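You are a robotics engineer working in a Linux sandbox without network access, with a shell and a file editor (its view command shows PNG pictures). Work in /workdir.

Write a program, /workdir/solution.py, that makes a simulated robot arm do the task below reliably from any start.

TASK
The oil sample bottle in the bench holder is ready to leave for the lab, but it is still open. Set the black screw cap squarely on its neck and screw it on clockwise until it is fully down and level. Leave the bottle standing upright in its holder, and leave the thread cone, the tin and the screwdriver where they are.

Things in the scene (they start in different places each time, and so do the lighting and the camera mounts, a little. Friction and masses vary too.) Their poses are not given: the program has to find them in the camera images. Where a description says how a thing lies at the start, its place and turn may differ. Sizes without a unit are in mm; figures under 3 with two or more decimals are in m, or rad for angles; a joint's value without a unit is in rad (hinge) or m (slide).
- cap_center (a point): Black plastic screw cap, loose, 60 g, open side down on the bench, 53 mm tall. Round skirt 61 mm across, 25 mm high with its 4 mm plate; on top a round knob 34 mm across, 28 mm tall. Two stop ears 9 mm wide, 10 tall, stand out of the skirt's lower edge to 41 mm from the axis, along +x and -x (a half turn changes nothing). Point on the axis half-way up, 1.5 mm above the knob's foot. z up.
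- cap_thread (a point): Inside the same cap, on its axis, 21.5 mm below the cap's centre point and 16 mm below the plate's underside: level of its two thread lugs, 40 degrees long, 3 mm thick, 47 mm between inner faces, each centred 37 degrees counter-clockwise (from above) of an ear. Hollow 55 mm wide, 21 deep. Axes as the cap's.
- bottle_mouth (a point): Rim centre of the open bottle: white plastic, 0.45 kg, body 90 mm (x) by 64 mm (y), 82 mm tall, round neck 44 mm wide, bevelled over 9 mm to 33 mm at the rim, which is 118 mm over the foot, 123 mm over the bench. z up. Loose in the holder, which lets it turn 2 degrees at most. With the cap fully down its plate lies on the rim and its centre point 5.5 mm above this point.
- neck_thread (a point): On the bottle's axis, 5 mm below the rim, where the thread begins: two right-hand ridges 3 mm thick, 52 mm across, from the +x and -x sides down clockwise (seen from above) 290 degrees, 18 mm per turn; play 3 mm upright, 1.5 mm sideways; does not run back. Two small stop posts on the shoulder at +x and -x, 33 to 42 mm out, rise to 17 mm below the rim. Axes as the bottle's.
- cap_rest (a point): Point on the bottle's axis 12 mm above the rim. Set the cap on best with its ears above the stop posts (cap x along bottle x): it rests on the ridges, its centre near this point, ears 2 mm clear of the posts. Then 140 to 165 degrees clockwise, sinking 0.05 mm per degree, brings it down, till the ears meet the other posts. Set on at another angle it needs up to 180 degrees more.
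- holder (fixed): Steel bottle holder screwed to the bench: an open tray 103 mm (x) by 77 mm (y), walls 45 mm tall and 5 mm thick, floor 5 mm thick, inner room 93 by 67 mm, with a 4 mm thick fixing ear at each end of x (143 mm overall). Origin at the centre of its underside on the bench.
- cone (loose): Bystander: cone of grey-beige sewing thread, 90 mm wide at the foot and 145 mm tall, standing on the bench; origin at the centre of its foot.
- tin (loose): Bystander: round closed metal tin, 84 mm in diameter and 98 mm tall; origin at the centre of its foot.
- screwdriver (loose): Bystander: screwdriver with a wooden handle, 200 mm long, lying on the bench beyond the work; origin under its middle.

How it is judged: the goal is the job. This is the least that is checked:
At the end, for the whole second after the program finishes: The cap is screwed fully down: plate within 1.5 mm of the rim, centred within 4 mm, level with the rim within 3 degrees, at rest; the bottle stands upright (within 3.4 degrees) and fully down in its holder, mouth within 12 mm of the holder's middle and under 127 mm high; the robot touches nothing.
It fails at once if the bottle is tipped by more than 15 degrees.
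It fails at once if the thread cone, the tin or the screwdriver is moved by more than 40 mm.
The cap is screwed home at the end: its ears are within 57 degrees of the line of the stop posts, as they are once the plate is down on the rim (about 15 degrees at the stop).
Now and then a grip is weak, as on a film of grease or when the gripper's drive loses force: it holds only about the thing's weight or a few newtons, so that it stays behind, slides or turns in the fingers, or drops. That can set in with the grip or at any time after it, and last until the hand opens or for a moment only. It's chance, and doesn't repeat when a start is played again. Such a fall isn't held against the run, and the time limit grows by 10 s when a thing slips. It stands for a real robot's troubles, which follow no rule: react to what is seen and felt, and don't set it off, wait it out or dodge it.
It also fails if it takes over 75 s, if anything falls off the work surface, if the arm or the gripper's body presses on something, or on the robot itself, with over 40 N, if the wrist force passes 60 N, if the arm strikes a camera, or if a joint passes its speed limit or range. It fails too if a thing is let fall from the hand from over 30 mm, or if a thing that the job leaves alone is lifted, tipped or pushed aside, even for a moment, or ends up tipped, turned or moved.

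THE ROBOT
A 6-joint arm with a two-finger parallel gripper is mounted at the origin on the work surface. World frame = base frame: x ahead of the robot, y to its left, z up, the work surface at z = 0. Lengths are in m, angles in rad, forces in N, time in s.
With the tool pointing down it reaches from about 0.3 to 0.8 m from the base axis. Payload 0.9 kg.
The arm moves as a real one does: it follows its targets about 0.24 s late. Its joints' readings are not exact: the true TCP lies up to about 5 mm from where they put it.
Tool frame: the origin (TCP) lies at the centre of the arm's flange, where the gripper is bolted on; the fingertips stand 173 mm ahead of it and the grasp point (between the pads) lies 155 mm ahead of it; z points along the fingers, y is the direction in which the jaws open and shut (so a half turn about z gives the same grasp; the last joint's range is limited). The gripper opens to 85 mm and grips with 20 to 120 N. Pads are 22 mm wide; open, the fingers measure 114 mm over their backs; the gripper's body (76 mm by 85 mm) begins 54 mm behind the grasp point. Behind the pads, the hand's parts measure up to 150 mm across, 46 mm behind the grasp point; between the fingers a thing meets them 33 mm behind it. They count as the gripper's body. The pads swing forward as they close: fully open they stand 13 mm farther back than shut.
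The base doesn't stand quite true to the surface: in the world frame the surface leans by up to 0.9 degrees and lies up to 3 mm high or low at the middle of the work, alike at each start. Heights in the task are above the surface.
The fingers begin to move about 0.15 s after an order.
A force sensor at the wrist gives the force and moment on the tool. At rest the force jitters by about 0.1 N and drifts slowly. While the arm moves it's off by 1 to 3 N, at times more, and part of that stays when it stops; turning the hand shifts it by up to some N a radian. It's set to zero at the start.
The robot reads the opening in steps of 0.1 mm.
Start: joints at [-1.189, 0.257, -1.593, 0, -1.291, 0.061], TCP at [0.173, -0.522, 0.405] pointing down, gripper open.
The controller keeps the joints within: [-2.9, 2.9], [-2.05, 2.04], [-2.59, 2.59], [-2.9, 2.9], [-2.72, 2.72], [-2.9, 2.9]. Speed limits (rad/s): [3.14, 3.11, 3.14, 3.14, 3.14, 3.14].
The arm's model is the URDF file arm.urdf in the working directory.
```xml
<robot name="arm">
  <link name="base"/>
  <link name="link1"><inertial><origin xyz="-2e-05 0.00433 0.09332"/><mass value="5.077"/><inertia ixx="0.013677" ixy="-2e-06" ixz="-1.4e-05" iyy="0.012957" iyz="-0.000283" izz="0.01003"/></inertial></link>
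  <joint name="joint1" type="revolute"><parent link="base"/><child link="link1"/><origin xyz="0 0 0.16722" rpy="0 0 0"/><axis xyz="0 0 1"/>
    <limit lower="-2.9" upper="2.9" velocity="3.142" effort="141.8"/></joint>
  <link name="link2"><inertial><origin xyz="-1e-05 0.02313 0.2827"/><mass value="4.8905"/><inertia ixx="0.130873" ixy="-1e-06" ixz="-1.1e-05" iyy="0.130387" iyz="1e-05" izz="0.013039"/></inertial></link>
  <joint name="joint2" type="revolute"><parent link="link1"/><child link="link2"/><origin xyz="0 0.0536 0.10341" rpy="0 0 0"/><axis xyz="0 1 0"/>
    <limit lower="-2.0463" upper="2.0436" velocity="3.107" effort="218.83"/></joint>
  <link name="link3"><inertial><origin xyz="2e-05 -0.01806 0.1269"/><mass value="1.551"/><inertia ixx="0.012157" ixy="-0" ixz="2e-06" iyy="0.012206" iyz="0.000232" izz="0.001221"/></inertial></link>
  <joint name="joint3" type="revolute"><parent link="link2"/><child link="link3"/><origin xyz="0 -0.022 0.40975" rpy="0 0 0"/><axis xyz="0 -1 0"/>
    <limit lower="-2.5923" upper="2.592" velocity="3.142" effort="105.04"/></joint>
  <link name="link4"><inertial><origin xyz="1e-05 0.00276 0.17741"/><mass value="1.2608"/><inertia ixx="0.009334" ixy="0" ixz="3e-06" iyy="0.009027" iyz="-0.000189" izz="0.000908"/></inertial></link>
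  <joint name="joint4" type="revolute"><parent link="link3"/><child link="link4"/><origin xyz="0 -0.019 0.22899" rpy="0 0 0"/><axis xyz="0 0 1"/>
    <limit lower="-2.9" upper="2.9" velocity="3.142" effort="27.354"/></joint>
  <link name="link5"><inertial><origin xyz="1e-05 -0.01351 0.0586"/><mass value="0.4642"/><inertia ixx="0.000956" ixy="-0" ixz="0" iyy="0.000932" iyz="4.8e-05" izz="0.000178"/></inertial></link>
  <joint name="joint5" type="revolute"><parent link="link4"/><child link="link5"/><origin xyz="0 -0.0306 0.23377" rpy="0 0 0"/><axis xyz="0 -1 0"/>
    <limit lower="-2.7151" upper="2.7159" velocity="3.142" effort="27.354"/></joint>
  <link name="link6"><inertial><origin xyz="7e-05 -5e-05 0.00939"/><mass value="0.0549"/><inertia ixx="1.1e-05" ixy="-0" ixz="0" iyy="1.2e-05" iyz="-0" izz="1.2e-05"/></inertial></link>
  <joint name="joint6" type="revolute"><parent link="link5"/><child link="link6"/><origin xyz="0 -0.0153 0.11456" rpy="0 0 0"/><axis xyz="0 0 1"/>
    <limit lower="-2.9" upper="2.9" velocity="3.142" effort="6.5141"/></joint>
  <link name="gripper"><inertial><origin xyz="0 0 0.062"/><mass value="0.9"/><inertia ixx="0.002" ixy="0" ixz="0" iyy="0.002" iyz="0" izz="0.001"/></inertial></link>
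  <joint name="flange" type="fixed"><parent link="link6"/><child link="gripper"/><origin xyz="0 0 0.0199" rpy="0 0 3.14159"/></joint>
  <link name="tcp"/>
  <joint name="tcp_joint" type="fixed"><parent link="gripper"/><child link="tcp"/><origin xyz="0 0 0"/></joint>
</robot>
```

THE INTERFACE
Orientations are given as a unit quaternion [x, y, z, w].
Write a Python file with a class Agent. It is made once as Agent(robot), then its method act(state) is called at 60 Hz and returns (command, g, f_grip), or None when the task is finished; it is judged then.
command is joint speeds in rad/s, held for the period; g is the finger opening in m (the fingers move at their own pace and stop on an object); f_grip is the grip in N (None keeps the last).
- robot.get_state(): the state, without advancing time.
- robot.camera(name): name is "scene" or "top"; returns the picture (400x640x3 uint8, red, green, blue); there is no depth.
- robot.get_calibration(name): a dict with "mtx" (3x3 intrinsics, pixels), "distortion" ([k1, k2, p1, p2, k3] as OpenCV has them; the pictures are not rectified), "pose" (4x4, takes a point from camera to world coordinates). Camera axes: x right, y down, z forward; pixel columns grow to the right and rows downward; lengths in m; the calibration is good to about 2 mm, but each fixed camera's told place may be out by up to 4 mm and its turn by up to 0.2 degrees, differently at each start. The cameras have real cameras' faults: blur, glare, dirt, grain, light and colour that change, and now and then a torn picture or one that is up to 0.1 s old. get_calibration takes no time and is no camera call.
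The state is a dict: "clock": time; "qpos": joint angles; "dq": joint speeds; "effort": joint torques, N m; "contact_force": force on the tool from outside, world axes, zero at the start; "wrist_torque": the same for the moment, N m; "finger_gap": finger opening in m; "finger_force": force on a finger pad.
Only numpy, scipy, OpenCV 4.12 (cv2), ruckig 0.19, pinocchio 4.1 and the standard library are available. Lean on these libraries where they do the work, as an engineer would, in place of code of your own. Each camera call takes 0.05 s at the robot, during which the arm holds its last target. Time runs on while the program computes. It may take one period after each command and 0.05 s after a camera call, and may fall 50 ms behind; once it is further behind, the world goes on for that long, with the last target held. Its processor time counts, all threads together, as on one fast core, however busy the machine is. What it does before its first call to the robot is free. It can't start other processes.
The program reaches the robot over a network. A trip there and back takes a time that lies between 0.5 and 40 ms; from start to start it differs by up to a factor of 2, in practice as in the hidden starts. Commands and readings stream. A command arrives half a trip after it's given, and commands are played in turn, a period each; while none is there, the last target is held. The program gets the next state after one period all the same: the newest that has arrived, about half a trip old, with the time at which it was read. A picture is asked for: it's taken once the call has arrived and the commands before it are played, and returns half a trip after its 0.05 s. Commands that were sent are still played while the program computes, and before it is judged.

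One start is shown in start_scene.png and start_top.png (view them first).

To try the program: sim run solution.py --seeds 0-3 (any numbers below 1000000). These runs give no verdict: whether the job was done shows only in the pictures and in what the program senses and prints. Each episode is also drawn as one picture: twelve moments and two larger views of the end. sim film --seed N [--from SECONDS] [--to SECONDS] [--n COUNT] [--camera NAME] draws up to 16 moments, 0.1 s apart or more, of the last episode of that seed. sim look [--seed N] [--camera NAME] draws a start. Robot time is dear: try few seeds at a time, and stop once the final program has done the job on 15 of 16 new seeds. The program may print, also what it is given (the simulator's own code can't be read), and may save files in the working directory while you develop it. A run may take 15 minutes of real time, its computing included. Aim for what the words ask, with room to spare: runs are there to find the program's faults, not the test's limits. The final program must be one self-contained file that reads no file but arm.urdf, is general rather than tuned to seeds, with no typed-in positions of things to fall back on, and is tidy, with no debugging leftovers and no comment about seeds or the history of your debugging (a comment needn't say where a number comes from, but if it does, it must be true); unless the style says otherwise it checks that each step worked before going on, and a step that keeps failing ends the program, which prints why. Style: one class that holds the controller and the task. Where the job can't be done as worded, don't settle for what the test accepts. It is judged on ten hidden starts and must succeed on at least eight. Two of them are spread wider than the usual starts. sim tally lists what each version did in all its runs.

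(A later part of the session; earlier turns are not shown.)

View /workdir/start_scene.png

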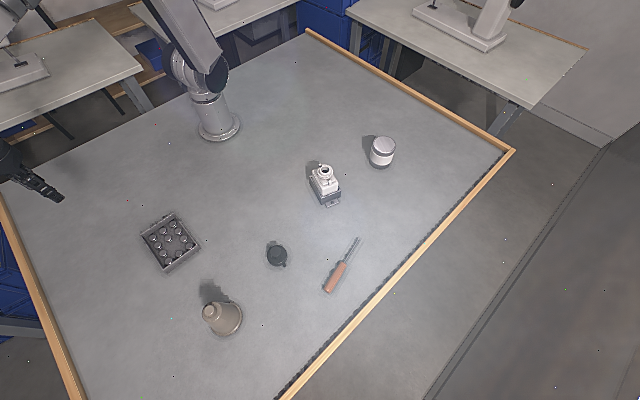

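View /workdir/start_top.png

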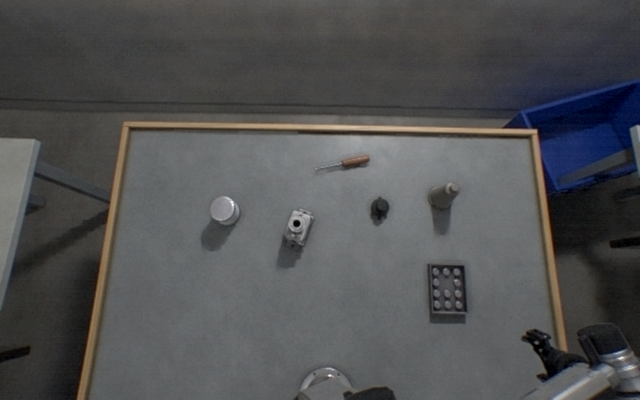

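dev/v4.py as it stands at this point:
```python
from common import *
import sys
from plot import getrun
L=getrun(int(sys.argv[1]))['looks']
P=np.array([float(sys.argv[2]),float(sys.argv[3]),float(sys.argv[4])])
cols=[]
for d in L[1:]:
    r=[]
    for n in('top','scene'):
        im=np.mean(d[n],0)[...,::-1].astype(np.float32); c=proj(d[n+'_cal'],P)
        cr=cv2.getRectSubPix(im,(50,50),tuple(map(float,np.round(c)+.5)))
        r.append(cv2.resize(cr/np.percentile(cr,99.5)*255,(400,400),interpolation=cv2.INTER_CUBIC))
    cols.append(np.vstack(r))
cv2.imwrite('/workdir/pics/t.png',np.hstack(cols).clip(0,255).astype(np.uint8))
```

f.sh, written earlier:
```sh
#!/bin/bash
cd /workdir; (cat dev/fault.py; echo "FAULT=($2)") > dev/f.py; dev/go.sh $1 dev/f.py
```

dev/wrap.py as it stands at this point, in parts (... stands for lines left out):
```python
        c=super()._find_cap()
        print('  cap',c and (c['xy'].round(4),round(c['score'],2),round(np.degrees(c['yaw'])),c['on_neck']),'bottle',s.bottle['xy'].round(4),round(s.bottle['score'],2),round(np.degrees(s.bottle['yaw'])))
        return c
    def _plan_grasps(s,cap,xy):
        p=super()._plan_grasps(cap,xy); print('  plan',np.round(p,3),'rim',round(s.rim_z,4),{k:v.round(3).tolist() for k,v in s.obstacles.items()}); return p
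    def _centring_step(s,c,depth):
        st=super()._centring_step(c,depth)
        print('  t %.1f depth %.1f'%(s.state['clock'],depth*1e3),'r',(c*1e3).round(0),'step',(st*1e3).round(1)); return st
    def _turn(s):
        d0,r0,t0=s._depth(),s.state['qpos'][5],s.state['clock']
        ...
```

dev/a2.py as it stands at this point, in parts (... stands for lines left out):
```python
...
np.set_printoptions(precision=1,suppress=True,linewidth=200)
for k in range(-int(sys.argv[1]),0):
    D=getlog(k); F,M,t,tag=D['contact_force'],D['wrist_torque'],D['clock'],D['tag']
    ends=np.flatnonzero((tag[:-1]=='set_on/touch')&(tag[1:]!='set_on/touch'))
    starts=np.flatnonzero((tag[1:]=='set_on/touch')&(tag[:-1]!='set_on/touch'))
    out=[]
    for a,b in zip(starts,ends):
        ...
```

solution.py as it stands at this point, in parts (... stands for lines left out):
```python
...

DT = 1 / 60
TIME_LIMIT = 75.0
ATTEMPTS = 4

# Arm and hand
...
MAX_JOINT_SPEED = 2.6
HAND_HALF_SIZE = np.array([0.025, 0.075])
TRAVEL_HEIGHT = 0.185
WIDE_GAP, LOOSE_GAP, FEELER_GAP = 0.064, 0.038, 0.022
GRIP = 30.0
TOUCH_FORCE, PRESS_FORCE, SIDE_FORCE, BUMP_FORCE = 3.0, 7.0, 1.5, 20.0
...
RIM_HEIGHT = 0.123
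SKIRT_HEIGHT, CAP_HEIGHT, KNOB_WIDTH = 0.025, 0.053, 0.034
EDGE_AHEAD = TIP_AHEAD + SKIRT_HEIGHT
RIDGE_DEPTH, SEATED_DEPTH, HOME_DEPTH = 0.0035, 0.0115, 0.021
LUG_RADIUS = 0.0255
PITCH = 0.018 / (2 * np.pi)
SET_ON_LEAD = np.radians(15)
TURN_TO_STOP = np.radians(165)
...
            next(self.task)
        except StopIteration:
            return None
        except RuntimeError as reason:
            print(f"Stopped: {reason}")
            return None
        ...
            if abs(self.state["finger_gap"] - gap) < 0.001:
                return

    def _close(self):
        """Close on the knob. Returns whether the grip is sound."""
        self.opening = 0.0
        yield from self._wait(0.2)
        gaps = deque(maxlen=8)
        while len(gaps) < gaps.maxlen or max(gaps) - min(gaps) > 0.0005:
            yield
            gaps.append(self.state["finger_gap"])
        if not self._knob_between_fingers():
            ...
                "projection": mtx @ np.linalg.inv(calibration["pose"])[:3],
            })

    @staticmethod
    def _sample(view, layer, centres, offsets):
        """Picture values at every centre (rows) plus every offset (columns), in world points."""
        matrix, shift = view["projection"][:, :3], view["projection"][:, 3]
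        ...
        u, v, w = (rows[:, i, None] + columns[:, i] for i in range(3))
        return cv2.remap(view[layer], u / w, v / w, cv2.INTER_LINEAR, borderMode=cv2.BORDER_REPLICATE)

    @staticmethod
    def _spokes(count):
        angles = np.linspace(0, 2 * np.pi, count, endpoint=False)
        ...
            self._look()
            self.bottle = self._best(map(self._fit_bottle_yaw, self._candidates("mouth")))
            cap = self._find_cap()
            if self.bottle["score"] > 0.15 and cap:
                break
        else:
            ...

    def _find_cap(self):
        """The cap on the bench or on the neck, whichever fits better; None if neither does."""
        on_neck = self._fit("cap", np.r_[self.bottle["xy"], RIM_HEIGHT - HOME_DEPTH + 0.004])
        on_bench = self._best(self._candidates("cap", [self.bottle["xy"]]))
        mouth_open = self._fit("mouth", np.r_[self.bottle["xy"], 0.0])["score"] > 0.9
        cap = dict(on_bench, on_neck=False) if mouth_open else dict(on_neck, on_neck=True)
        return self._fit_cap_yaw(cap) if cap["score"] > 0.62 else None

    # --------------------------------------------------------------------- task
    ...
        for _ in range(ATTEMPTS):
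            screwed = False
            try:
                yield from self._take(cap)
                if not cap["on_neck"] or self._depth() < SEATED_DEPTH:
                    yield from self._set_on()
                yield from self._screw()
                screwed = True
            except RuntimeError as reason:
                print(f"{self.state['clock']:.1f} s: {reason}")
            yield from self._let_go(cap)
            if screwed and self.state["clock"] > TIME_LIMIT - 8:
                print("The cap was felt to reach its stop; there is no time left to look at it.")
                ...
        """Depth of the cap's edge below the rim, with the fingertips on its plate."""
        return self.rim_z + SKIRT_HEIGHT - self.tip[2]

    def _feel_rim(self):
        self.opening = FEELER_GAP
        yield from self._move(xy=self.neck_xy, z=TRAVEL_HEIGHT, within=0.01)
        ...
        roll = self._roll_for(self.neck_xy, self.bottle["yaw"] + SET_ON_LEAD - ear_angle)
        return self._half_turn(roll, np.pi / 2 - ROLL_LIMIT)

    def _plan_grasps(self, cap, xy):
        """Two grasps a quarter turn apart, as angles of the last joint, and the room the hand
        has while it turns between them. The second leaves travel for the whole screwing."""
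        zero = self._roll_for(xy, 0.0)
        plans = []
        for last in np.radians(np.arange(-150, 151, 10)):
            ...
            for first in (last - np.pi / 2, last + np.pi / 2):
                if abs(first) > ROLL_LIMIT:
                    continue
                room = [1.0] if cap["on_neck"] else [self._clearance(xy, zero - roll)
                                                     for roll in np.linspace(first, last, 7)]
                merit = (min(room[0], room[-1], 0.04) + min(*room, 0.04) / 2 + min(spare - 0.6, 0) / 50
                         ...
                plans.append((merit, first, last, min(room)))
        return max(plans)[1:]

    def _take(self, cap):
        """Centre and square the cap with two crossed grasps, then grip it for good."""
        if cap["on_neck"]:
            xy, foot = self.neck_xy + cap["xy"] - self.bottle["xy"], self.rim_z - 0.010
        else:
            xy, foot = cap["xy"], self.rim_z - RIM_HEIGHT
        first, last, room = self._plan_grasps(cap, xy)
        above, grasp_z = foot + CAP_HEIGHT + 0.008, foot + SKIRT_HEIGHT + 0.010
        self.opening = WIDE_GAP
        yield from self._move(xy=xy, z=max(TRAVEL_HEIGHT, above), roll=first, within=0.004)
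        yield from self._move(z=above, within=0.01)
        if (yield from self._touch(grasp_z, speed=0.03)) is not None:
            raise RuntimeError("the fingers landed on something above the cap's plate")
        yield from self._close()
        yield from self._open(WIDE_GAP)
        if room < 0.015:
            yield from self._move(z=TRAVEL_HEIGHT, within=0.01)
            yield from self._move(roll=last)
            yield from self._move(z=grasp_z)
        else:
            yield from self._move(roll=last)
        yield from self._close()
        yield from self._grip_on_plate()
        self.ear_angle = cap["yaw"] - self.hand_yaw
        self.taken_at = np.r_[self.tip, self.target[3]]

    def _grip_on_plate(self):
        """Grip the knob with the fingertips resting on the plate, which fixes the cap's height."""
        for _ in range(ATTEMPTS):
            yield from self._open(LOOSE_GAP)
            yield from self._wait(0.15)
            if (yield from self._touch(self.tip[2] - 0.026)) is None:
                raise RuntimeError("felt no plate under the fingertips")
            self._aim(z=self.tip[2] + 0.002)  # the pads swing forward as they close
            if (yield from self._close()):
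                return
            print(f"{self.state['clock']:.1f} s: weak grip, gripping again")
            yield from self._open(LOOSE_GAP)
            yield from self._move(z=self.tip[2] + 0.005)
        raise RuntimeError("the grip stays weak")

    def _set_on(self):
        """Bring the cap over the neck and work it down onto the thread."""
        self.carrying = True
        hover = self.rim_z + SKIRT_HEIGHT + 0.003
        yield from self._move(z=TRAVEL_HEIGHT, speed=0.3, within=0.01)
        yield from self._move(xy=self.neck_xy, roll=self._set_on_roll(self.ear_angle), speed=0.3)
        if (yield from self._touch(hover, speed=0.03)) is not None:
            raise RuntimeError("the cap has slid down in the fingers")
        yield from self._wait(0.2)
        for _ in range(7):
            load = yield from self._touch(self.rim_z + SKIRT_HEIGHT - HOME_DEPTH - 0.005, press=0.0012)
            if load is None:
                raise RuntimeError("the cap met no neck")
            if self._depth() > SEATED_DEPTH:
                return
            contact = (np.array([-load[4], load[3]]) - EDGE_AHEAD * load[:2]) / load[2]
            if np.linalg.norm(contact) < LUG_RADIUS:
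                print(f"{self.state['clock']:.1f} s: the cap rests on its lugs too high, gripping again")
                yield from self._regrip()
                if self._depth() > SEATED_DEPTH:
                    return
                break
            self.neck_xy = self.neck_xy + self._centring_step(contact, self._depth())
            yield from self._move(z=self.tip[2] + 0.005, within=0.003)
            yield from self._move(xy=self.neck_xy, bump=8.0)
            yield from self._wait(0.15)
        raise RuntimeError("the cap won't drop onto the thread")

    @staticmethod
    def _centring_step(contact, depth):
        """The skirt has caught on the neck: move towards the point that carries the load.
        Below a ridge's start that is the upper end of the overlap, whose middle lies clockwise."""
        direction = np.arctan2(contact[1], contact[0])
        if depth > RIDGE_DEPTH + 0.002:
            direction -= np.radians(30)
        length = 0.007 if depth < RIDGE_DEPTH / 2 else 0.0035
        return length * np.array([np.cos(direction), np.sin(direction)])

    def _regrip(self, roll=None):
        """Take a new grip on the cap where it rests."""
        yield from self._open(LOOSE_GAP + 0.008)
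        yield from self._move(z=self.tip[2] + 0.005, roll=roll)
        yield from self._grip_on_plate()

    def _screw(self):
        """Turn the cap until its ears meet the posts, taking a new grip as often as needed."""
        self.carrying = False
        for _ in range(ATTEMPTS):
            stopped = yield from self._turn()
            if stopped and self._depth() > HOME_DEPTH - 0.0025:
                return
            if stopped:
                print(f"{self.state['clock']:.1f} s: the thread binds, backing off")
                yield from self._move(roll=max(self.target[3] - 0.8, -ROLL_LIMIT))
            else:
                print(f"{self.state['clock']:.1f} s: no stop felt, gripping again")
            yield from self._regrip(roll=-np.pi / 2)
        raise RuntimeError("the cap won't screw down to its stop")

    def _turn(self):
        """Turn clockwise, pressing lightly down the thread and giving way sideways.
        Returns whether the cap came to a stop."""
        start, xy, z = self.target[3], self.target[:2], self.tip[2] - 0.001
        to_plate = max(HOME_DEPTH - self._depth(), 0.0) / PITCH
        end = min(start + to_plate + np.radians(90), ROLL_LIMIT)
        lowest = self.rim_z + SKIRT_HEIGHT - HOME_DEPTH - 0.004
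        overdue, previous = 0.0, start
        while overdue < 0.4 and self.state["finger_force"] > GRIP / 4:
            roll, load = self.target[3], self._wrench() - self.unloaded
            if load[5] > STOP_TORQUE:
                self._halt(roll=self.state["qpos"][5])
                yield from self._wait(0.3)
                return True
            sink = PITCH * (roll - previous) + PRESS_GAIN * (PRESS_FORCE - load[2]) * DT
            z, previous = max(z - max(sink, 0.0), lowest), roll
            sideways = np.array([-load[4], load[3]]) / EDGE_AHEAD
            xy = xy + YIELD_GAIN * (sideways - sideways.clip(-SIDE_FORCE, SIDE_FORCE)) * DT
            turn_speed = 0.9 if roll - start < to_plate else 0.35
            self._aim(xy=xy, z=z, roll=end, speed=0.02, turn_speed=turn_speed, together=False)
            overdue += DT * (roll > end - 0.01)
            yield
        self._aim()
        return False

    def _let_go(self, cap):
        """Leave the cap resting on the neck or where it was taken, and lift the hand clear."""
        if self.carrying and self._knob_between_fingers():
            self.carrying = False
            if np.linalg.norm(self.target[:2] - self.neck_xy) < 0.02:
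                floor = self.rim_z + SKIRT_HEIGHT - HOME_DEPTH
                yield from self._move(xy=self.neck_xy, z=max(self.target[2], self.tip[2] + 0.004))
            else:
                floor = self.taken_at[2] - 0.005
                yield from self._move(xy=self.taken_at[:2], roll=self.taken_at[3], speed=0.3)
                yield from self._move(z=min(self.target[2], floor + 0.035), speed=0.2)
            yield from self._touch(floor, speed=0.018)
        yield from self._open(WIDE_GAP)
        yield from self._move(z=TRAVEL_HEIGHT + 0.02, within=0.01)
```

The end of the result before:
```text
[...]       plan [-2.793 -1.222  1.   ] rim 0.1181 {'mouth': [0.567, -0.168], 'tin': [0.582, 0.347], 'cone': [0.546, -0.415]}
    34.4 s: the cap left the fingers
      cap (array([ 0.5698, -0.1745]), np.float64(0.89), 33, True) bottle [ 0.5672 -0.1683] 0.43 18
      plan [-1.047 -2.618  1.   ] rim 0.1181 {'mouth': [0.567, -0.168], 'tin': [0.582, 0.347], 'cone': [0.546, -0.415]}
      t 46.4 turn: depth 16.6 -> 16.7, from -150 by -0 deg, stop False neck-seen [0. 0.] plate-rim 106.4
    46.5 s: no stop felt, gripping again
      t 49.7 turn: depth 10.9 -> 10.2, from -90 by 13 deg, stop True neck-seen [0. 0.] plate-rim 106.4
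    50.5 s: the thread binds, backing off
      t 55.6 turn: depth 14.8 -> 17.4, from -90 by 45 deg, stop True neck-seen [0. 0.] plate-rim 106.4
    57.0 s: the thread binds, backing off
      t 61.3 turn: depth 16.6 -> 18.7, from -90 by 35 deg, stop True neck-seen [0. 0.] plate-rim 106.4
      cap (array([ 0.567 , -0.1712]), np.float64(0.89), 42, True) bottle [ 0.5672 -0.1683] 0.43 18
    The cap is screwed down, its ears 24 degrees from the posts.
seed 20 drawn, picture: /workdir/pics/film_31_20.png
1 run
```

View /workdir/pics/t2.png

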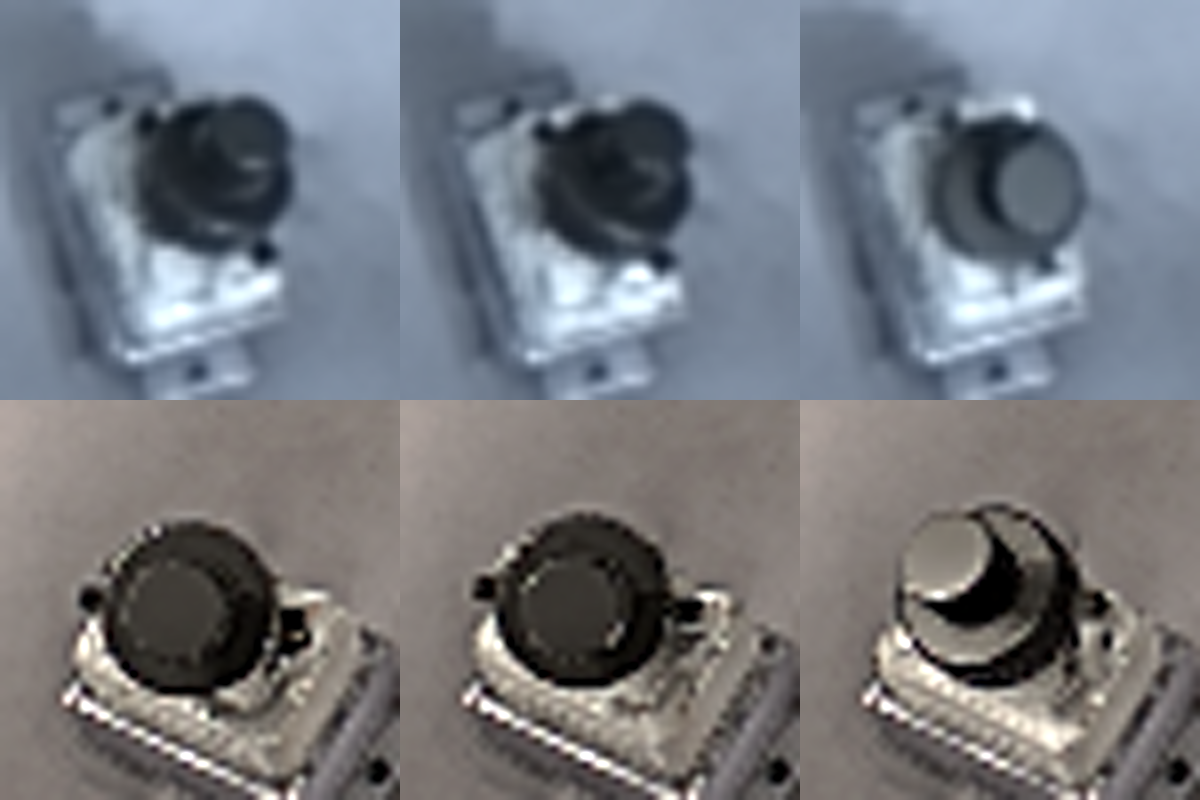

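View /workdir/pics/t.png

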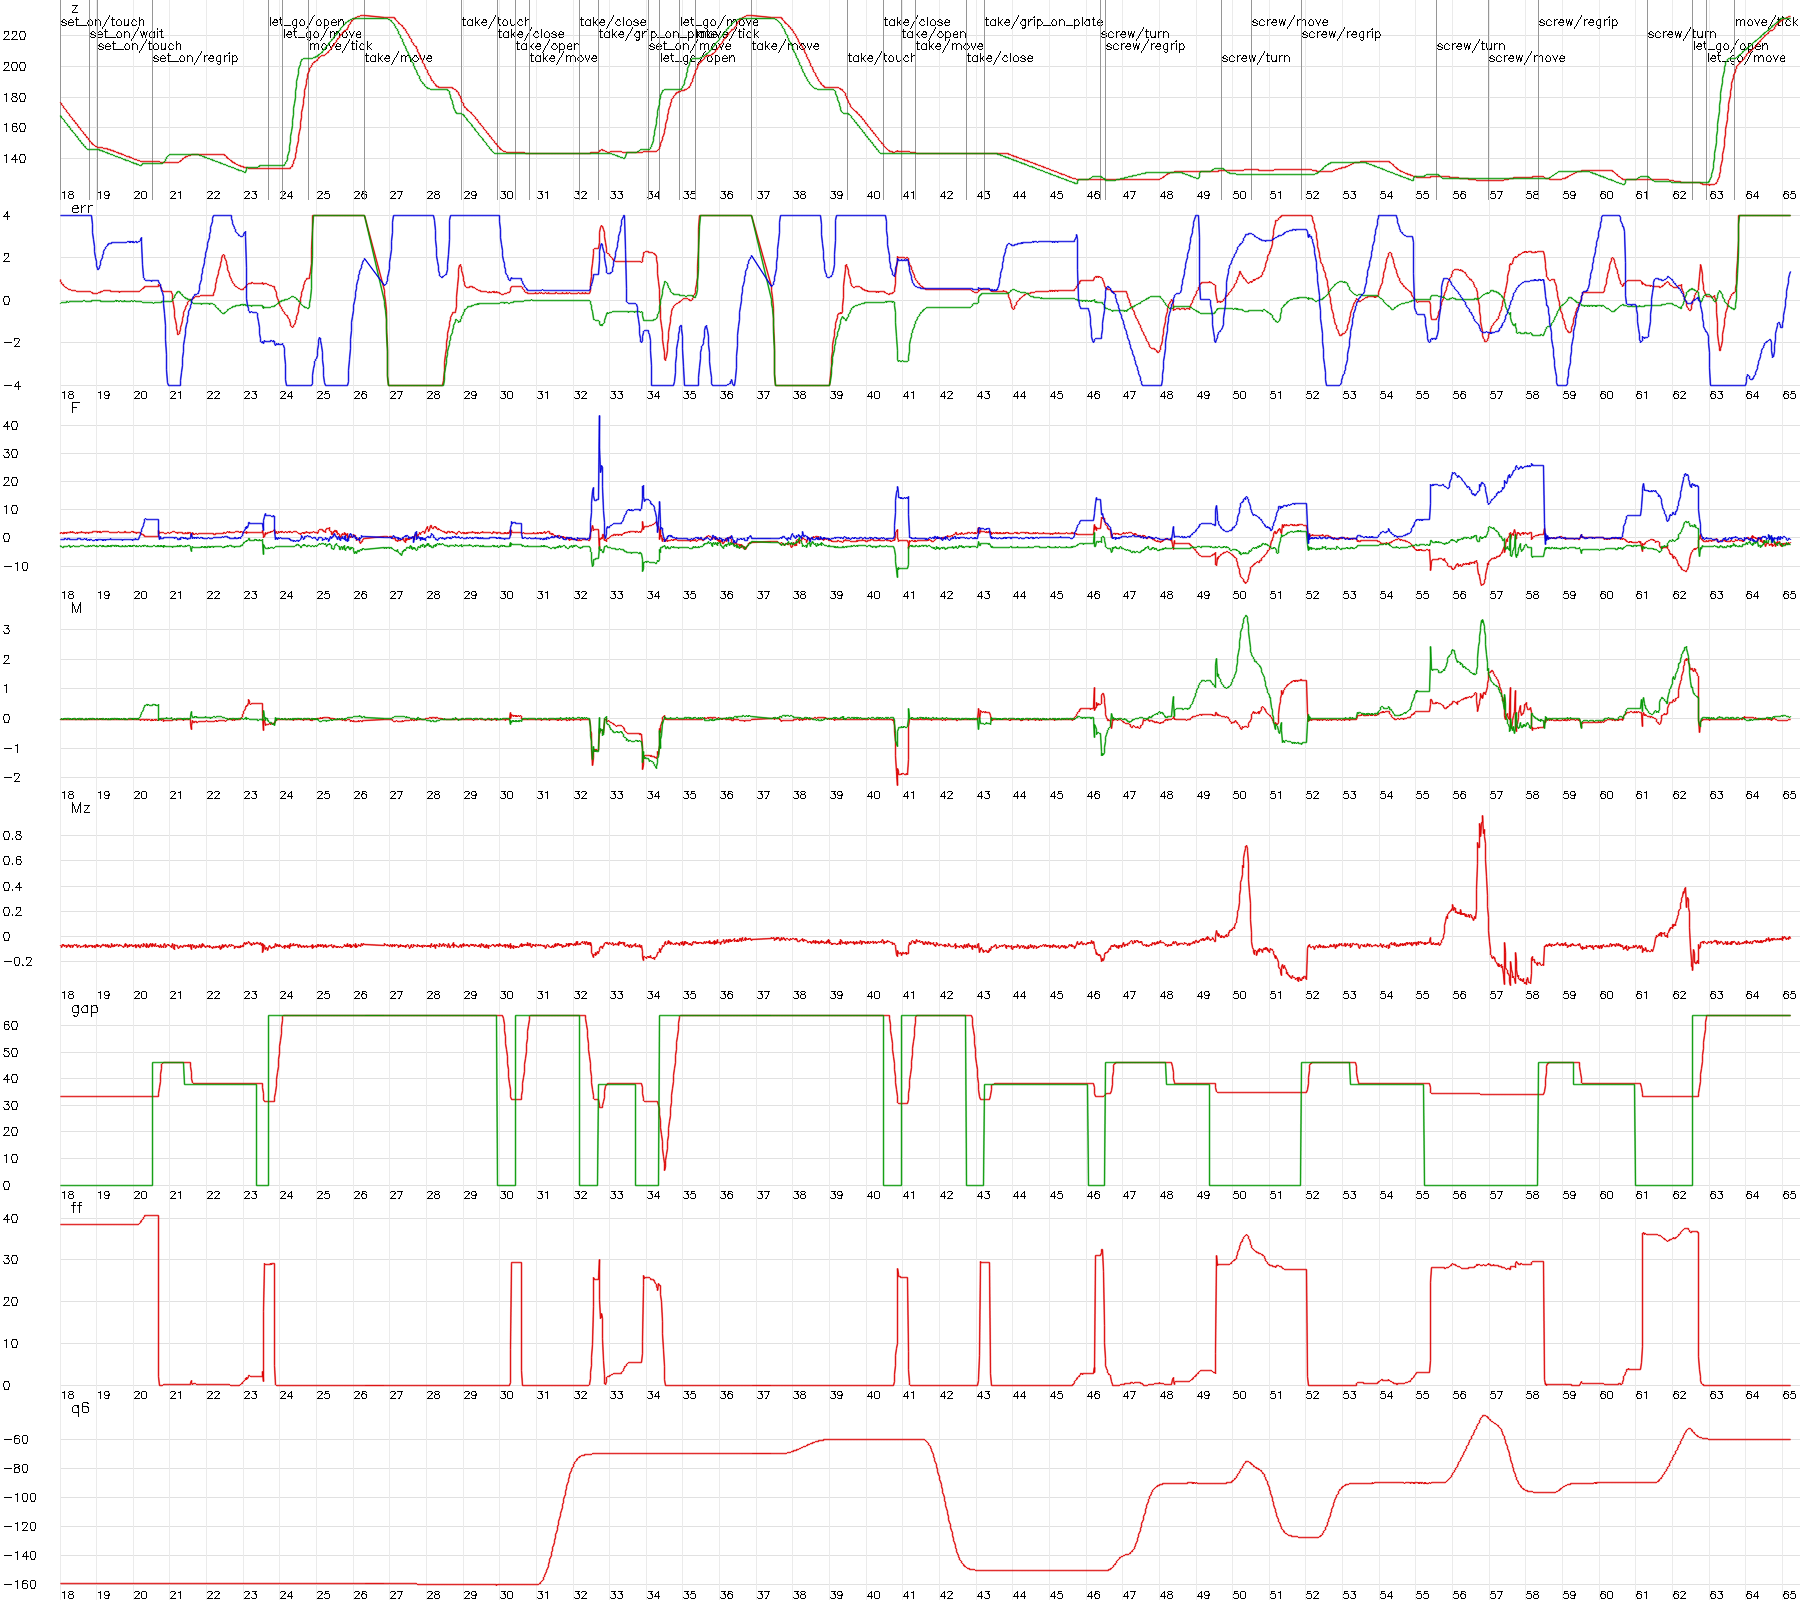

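```bash
cd /workdir; python3 - <<'E'
s=open('solution.py').read()
def R(a,b):
    global s
    assert s.count(a)==1,(s.count(a),a)
    s=s.replace(a,b)
def between(a,b,new):
    global s
    i=s.index(a); j=s.index(b,i) if b else len(s)
    s=s[:i]+new+s[j:]
R("ATTEMPTS = 4","ATTEMPTS = 5")
R("LUG_RADIUS = 0.0255\n","")
R("WIDE_GAP, LOOSE_GAP, FEELER_GAP = 0.064, 0.038, 0.022","FULL_GAP, WIDE_GAP, LOOSE_GAP, FEELER_GAP = 0.085, 0.064, 0.038, 0.022\nCLOSING_SPEED = 0.07")
R("RIDGE_DEPTH, SEATED_DEPTH, HOME_DEPTH = 0.0035, 0.0115, 0.021","RIDGE_DEPTH, HOME_DEPTH = 0.0035, 0.021\nSEATED_DEPTHS = (0.012, 0.0165)")
R("""    def _close(self):
        \"\"\"Close on the knob. Returns whether the grip is sound.\"\"\"
        self.opening = 0.0
""","""    def _close(self):
        \"\"\"Close gently on the knob. Returns whether the grip is sound.\"\"\"
        while self.opening > KNOB_WIDTH - 0.003:
            self.opening -= CLOSING_SPEED * DT
            yield
        self.opening = 0.0
""")
between('        on_neck = self._fit("cap"',"    # ------",'''        on_neck = self._fit("cap", np.r_[self.bottle["xy"], RIM_HEIGHT - HOME_DEPTH + 0.004])
        cap = self._best([on_neck, *self._candidates("cap", [self.bottle["xy"]])])
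        return dict(self._fit_cap_yaw(cap), on_neck=cap is on_neck) if cap["score"] > 0.62 else None

''')
R('> 0.15 and cap:','> 0.15 and cap and not cap["on_neck"]:')
between("                yield from self._take(cap)","            except Run",'''                if cap["on_neck"]:
                    yield from self._take_off(cap)
                else:
                    yield from self._take(cap)
                    yield from self._set_on()
                    yield from self._screw()
                    screwed = True
''')
R("self._let_go(cap)","self._let_go()")
R("def _plan_grasps(self, cap, xy):","def _plan_grasps(self, cap):")
R("zero = self._roll_for(xy, 0.0)",'zero = self._roll_for(cap["xy"], 0.0)')
between('                room = [1.0]',"                merit",'''                room = [self._clearance(cap["xy"], zero - roll) for roll in np.linspace(first, last, 7)]
''')
between("    def _take(self, cap):",None,'''    def _take(self, cap):
        """Centre the cap on the bench with two crossed grasps, then grip it for good."""
        first, last, room = self._plan_grasps(cap)
        bench_z = self.rim_z - RIM_HEIGHT
        grasp_z = bench_z + SKIRT_HEIGHT + 0.010
        self.opening = WIDE_GAP
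        yield from self._move(xy=cap["xy"], z=TRAVEL_HEIGHT, roll=first, within=0.004)
        yield from self._move(z=bench_z + CAP_HEIGHT + 0.010, within=0.01)
        if (yield from self._touch(grasp_z, speed=0.03)) is not None:
            raise RuntimeError("the fingers landed on something above the cap's plate")
        yield from self._close()
        yield from self._open(WIDE_GAP)
        if room < 0.012:
            yield from self._move(z=TRAVEL_HEIGHT, within=0.01)
            yield from self._move(roll=last)
            yield from self._move(z=grasp_z)
        else:
            yield from self._move(roll=last)
        yield from self._close()
        yield from self._grip_on_plate()
        self.ear_angle = cap["yaw"] - self.hand_yaw
        self.taken_at = np.r_[self.tip, last]

    def _grip_on_plate(self):
        """Grip the knob with the fingertips resting on the plate, which fixes the cap's height."""
        for _ in range(ATTEMPTS):
            yield from self._open(LOOSE_GAP)
            yield from self._wait(0.15)
            if (yield from self._touch(self.tip[2] - 0.024)) is None:
                raise RuntimeError("felt no plate under the fingertips")
            self._aim(z=self.tip[2] + 0.002)  # the pads swing forward as they close
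            if (yield from self._close()):
                return
            self._note("weak grip, gripping again")
            yield from self._open(LOOSE_GAP)
            yield from self._move(z=self.tip[2] + 0.005)
        raise RuntimeError("the grip stays weak")

    def _set_on(self):
        """Bring the cap over the neck and work it down onto the thread."""
        self.carrying = True
        yield from self._move(z=TRAVEL_HEIGHT, speed=0.3, within=0.01)
        yield from self._move(xy=self.neck_xy, roll=self._set_on_roll(self.ear_angle), speed=0.3)
        if (yield from self._touch(self._height_at(-0.003), speed=0.03)) is not None:
            raise RuntimeError("the cap has slid down in the fingers")
        for _ in range(7):
            yield from self._wait(0.2)
            load = yield from self._touch(self._height_at(HOME_DEPTH), press=0.0012)
            depth = self._depth()
            if load is None or depth > SEATED_DEPTHS[1]:
                raise RuntimeError("the cap has tipped in the fingers or missed the neck")
            if depth > SEATED_DEPTHS[0]:
                self.carrying = False
                return
            self.neck_xy = self.neck_xy + self._centring_step(load, depth)
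            yield from self._move(z=self.tip[2] + 0.005, within=0.003)
            yield from self._move(xy=self.neck_xy, bump=6.0)
        raise RuntimeError("the cap won't drop onto the thread")

    @staticmethod
    def _centring_step(load, depth):
        """The skirt has caught on the neck: move towards the point that carries the load.
        Below a ridge's start that is the upper end of the overlap, whose middle lies clockwise."""
        contact = (np.array([-load[4], load[3]]) - EDGE_AHEAD * load[:2]) / load[2]
        direction = np.arctan2(contact[1], contact[0])
        if depth > RIDGE_DEPTH + 0.0025:
            direction -= np.radians(30)
        length = 0.007 if depth < RIDGE_DEPTH - 0.001 else 0.0035
        return length * np.array([np.cos(direction), np.sin(direction)])

    def _screw(self):
        """Turn the cap until it is down and its ears meet the posts, with a new grip if need be."""
        early_stops = 0
        for _ in range(ATTEMPTS):
            stopped = yield from self._turn()
            if stopped and self._depth() > HOME_DEPTH - 0.001:
                return
            early_stops += stopped
            if early_stops > 1 or (stopped and self._depth() < HOME_DEPTH - 0.003):
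                raise RuntimeError("the thread binds")
            self._note("the cap isn't felt to be home, gripping again")
            yield from self._open(LOOSE_GAP + 0.008)
            yield from self._move(z=self.tip[2] + 0.005, roll=min(self.target[3], -np.pi / 2))
            yield from self._grip_on_plate()
        raise RuntimeError("the cap won't screw down to its stop")

    def _turn(self):
        """Turn clockwise, pressing lightly down the thread and giving way sideways.
        Returns whether the cap came to a stop."""
        start, xy, z = self.target[3], self.target[:2], self.tip[2] - 0.001
        to_plate = max(HOME_DEPTH - self._depth(), 0.0) / PITCH
        end = min(start + to_plate + np.radians(90), ROLL_LIMIT)
        overdue, previous = 0.0, start
        while overdue < 0.4 and self.state["finger_force"] > GRIP / 4:
            roll, load = self.target[3], self._wrench() - self.unloaded
            if load[5] > STOP_TORQUE:
                self._halt(roll=self.state["qpos"][5])
                yield from self._wait(0.3)
                return True
            sink = PITCH * (roll - previous) + PRESS_GAIN * (PRESS_FORCE - load[2]) * DT
            z, previous = max(z - sink, self._height_at(HOME_DEPTH + 0.004)), roll
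            sideways = np.array([-load[4], load[3]]) / EDGE_AHEAD
            xy = xy + YIELD_GAIN * (sideways - sideways.clip(-SIDE_FORCE, SIDE_FORCE)) * DT
            turn_speed = 0.9 if roll - start < to_plate else 0.35
            self._aim(xy=xy, z=z, roll=end, speed=0.02, turn_speed=turn_speed, together=False)
            overdue += DT * (roll > end - 0.01)
            yield
        self._aim()
        return False

    def _take_off(self, cap):
        """Twist off a cap that was left on the neck, to start afresh from the bench.
        It may sit askew; closing the fingers along its lean squares it."""
        lean = cap["xy"] - self.bottle["xy"]
        xy = self.neck_xy + lean
        roll = self._half_turn(self._roll_for(xy, np.arctan2(lean[1], lean[0]) + np.pi / 2), 0.5)
        self.opening = FULL_GAP
        yield from self._move(xy=xy, z=TRAVEL_HEIGHT, roll=roll, within=0.004)
        yield from self._move(z=self.rim_z + 0.045, within=0.01)
        if (yield from self._touch(self.rim_z + 0.020, speed=0.03)) is not None:
            raise RuntimeError("the fingers landed on the cap")
        yield from self._close()
        self.carrying = True
        yield from self._move(z=self.tip[2] + 0.012, roll=roll - np.pi / 2, turn_speed=1.2)
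        yield from self._move(z=self.tip[2] + 0.012, speed=0.05)
        if self.unloaded[2] - self._wrench(8)[2] > 3.0:
            raise RuntimeError("the bottle hangs on the cap")
        yield from self._move(z=TRAVEL_HEIGHT + 0.01, speed=0.3, within=0.01)
        yield from self._move(xy=self.taken_at[:2], roll=self.taken_at[3], speed=0.3, within=0.01)

    def _let_go(self):
        """Leave the cap resting on the neck or where it was taken, and lift the hand clear."""
        if self.carrying and self._knob_between_fingers():
            self.carrying = False
            if np.linalg.norm(self.target[:2] - self.neck_xy) < 0.02:
                floor = self._height_at(HOME_DEPTH + 0.004)
                yield from self._move(xy=self.neck_xy, z=max(self.target[2], self.tip[2] + 0.004))
            else:
                floor = self.taken_at[2] - 0.008
                clear = self.taken_at[2] + CAP_HEIGHT - SKIRT_HEIGHT + 0.008
                yield from self._move(xy=self.taken_at[:2], z=max(self.target[2], clear),
                                      roll=self.taken_at[3], speed=0.3, within=0.004)
                yield from self._move(z=clear, speed=0.3, within=0.004)
            yield from self._touch(floor, speed=0.02)
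        yield from self._open(WIDE_GAP)
        yield from self._move(z=TRAVEL_HEIGHT + 0.02, within=0.01)
''')
R('''print(f"{self.state['clock']:.1f} s: {reason}")''','self._note(reason)')
R("    @staticmethod\n    def _half_turn",'''    def _note(self, text):
        print(f"{self.state['clock']:.1f} s: {text}")

    @staticmethod
    def _half_turn''')
R("    def _feel_rim",'''    def _height_at(self, depth):
        return self.rim_z + SKIRT_HEIGHT - depth

    def _feel_rim''')
open('solution.py','w').write(s)
s=open('dev/wrap.py').read()
s=s.replace("_plan_grasps(s,cap,xy)","_plan_grasps(s,cap)").replace("_plan_grasps(cap,xy)","_plan_grasps(cap)").replace("'r',(c*1e3).round(0)","'Fz',c[2].round(1)")
open('dev/wrap.py','w').write(s)
E
cat >> dev/fault.py <<'E'
def caught(s,S): return s.carrying and s._tag()=='set_on/touch' and s._depth()>1e-3 and s._wrench()[2]-s.unloaded[2]>2
def at_lift(s,S): return s.carrying and s.tip[2]>s.taken_at[2]+.003
E
dev/f.sh 20 "caught,None,2,99"; cd dev; python3 v4.py -1 0.567 -0.168 0.11; cp ../pics/t.png ../pics/t2.png; python3 plot.py -1 18 99
```

View /workdir/pics/t2.png

View /workdir/pics/t.png

```text
seed 20: stopped at 85.00 s: out of time (85.0 s, 0.23 s of it while the program computed)
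  peaks (forces smoothed over 0.04 s; joint_speed as a share of its limit): {'wrist_N': 29.78, 'joint_speed': 0.62}
  printed:
       /workdir/data/run_1799223176_119198.pkl
      cap (array([0.4388, 0.1187]), np.float64(0.96), 177, False) bottle [ 0.5672 -0.1683] 0.43 18
      plan [ 0.    -1.571  0.155] rim 0.1181 {'mouth': [0.567, -0.168], 'tin': [0.582, 0.347], 'cone': [0.546, -0.415]}
    17.7 s: the grip went weak
      cap (array([ 0.5753, -0.1738]), np.float64(0.89), 33, True) bottle [ 0.5672 -0.1683] 0.43 18
      cap (array([0.4495, 0.1117]), np.float64(0.93), 78, False) bottle [ 0.5672 -0.1683] 0.43 18
      plan [-1.047 -2.618  0.149] rim 0.1181 {'mouth': [0.567, -0.168], 'tin': [0.582, 0.347], 'cone': [0.546, -0.415]}
      FAULT at 56.9
    56.9 s: the grip went weak
      cap (array([ 0.5683, -0.18  ]), np.float64(0.92), 36, True) bottle [ 0.5672 -0.1683] 0.43 18
      cap (array([0.4515, 0.1077]), np.float64(0.94), 3, False) bottle [ 0.5672 -0.1683] 0.43 18
      plan [-2.618 -1.047  0.152] rim 0.1181 {'mouth': [0.567, -0.168], 'tin': [0.582, 0.347], 'cone': [0.546, -0.415]}
seed 20 drawn, picture: /workdir/pics/film_32_20.png
1 run
```

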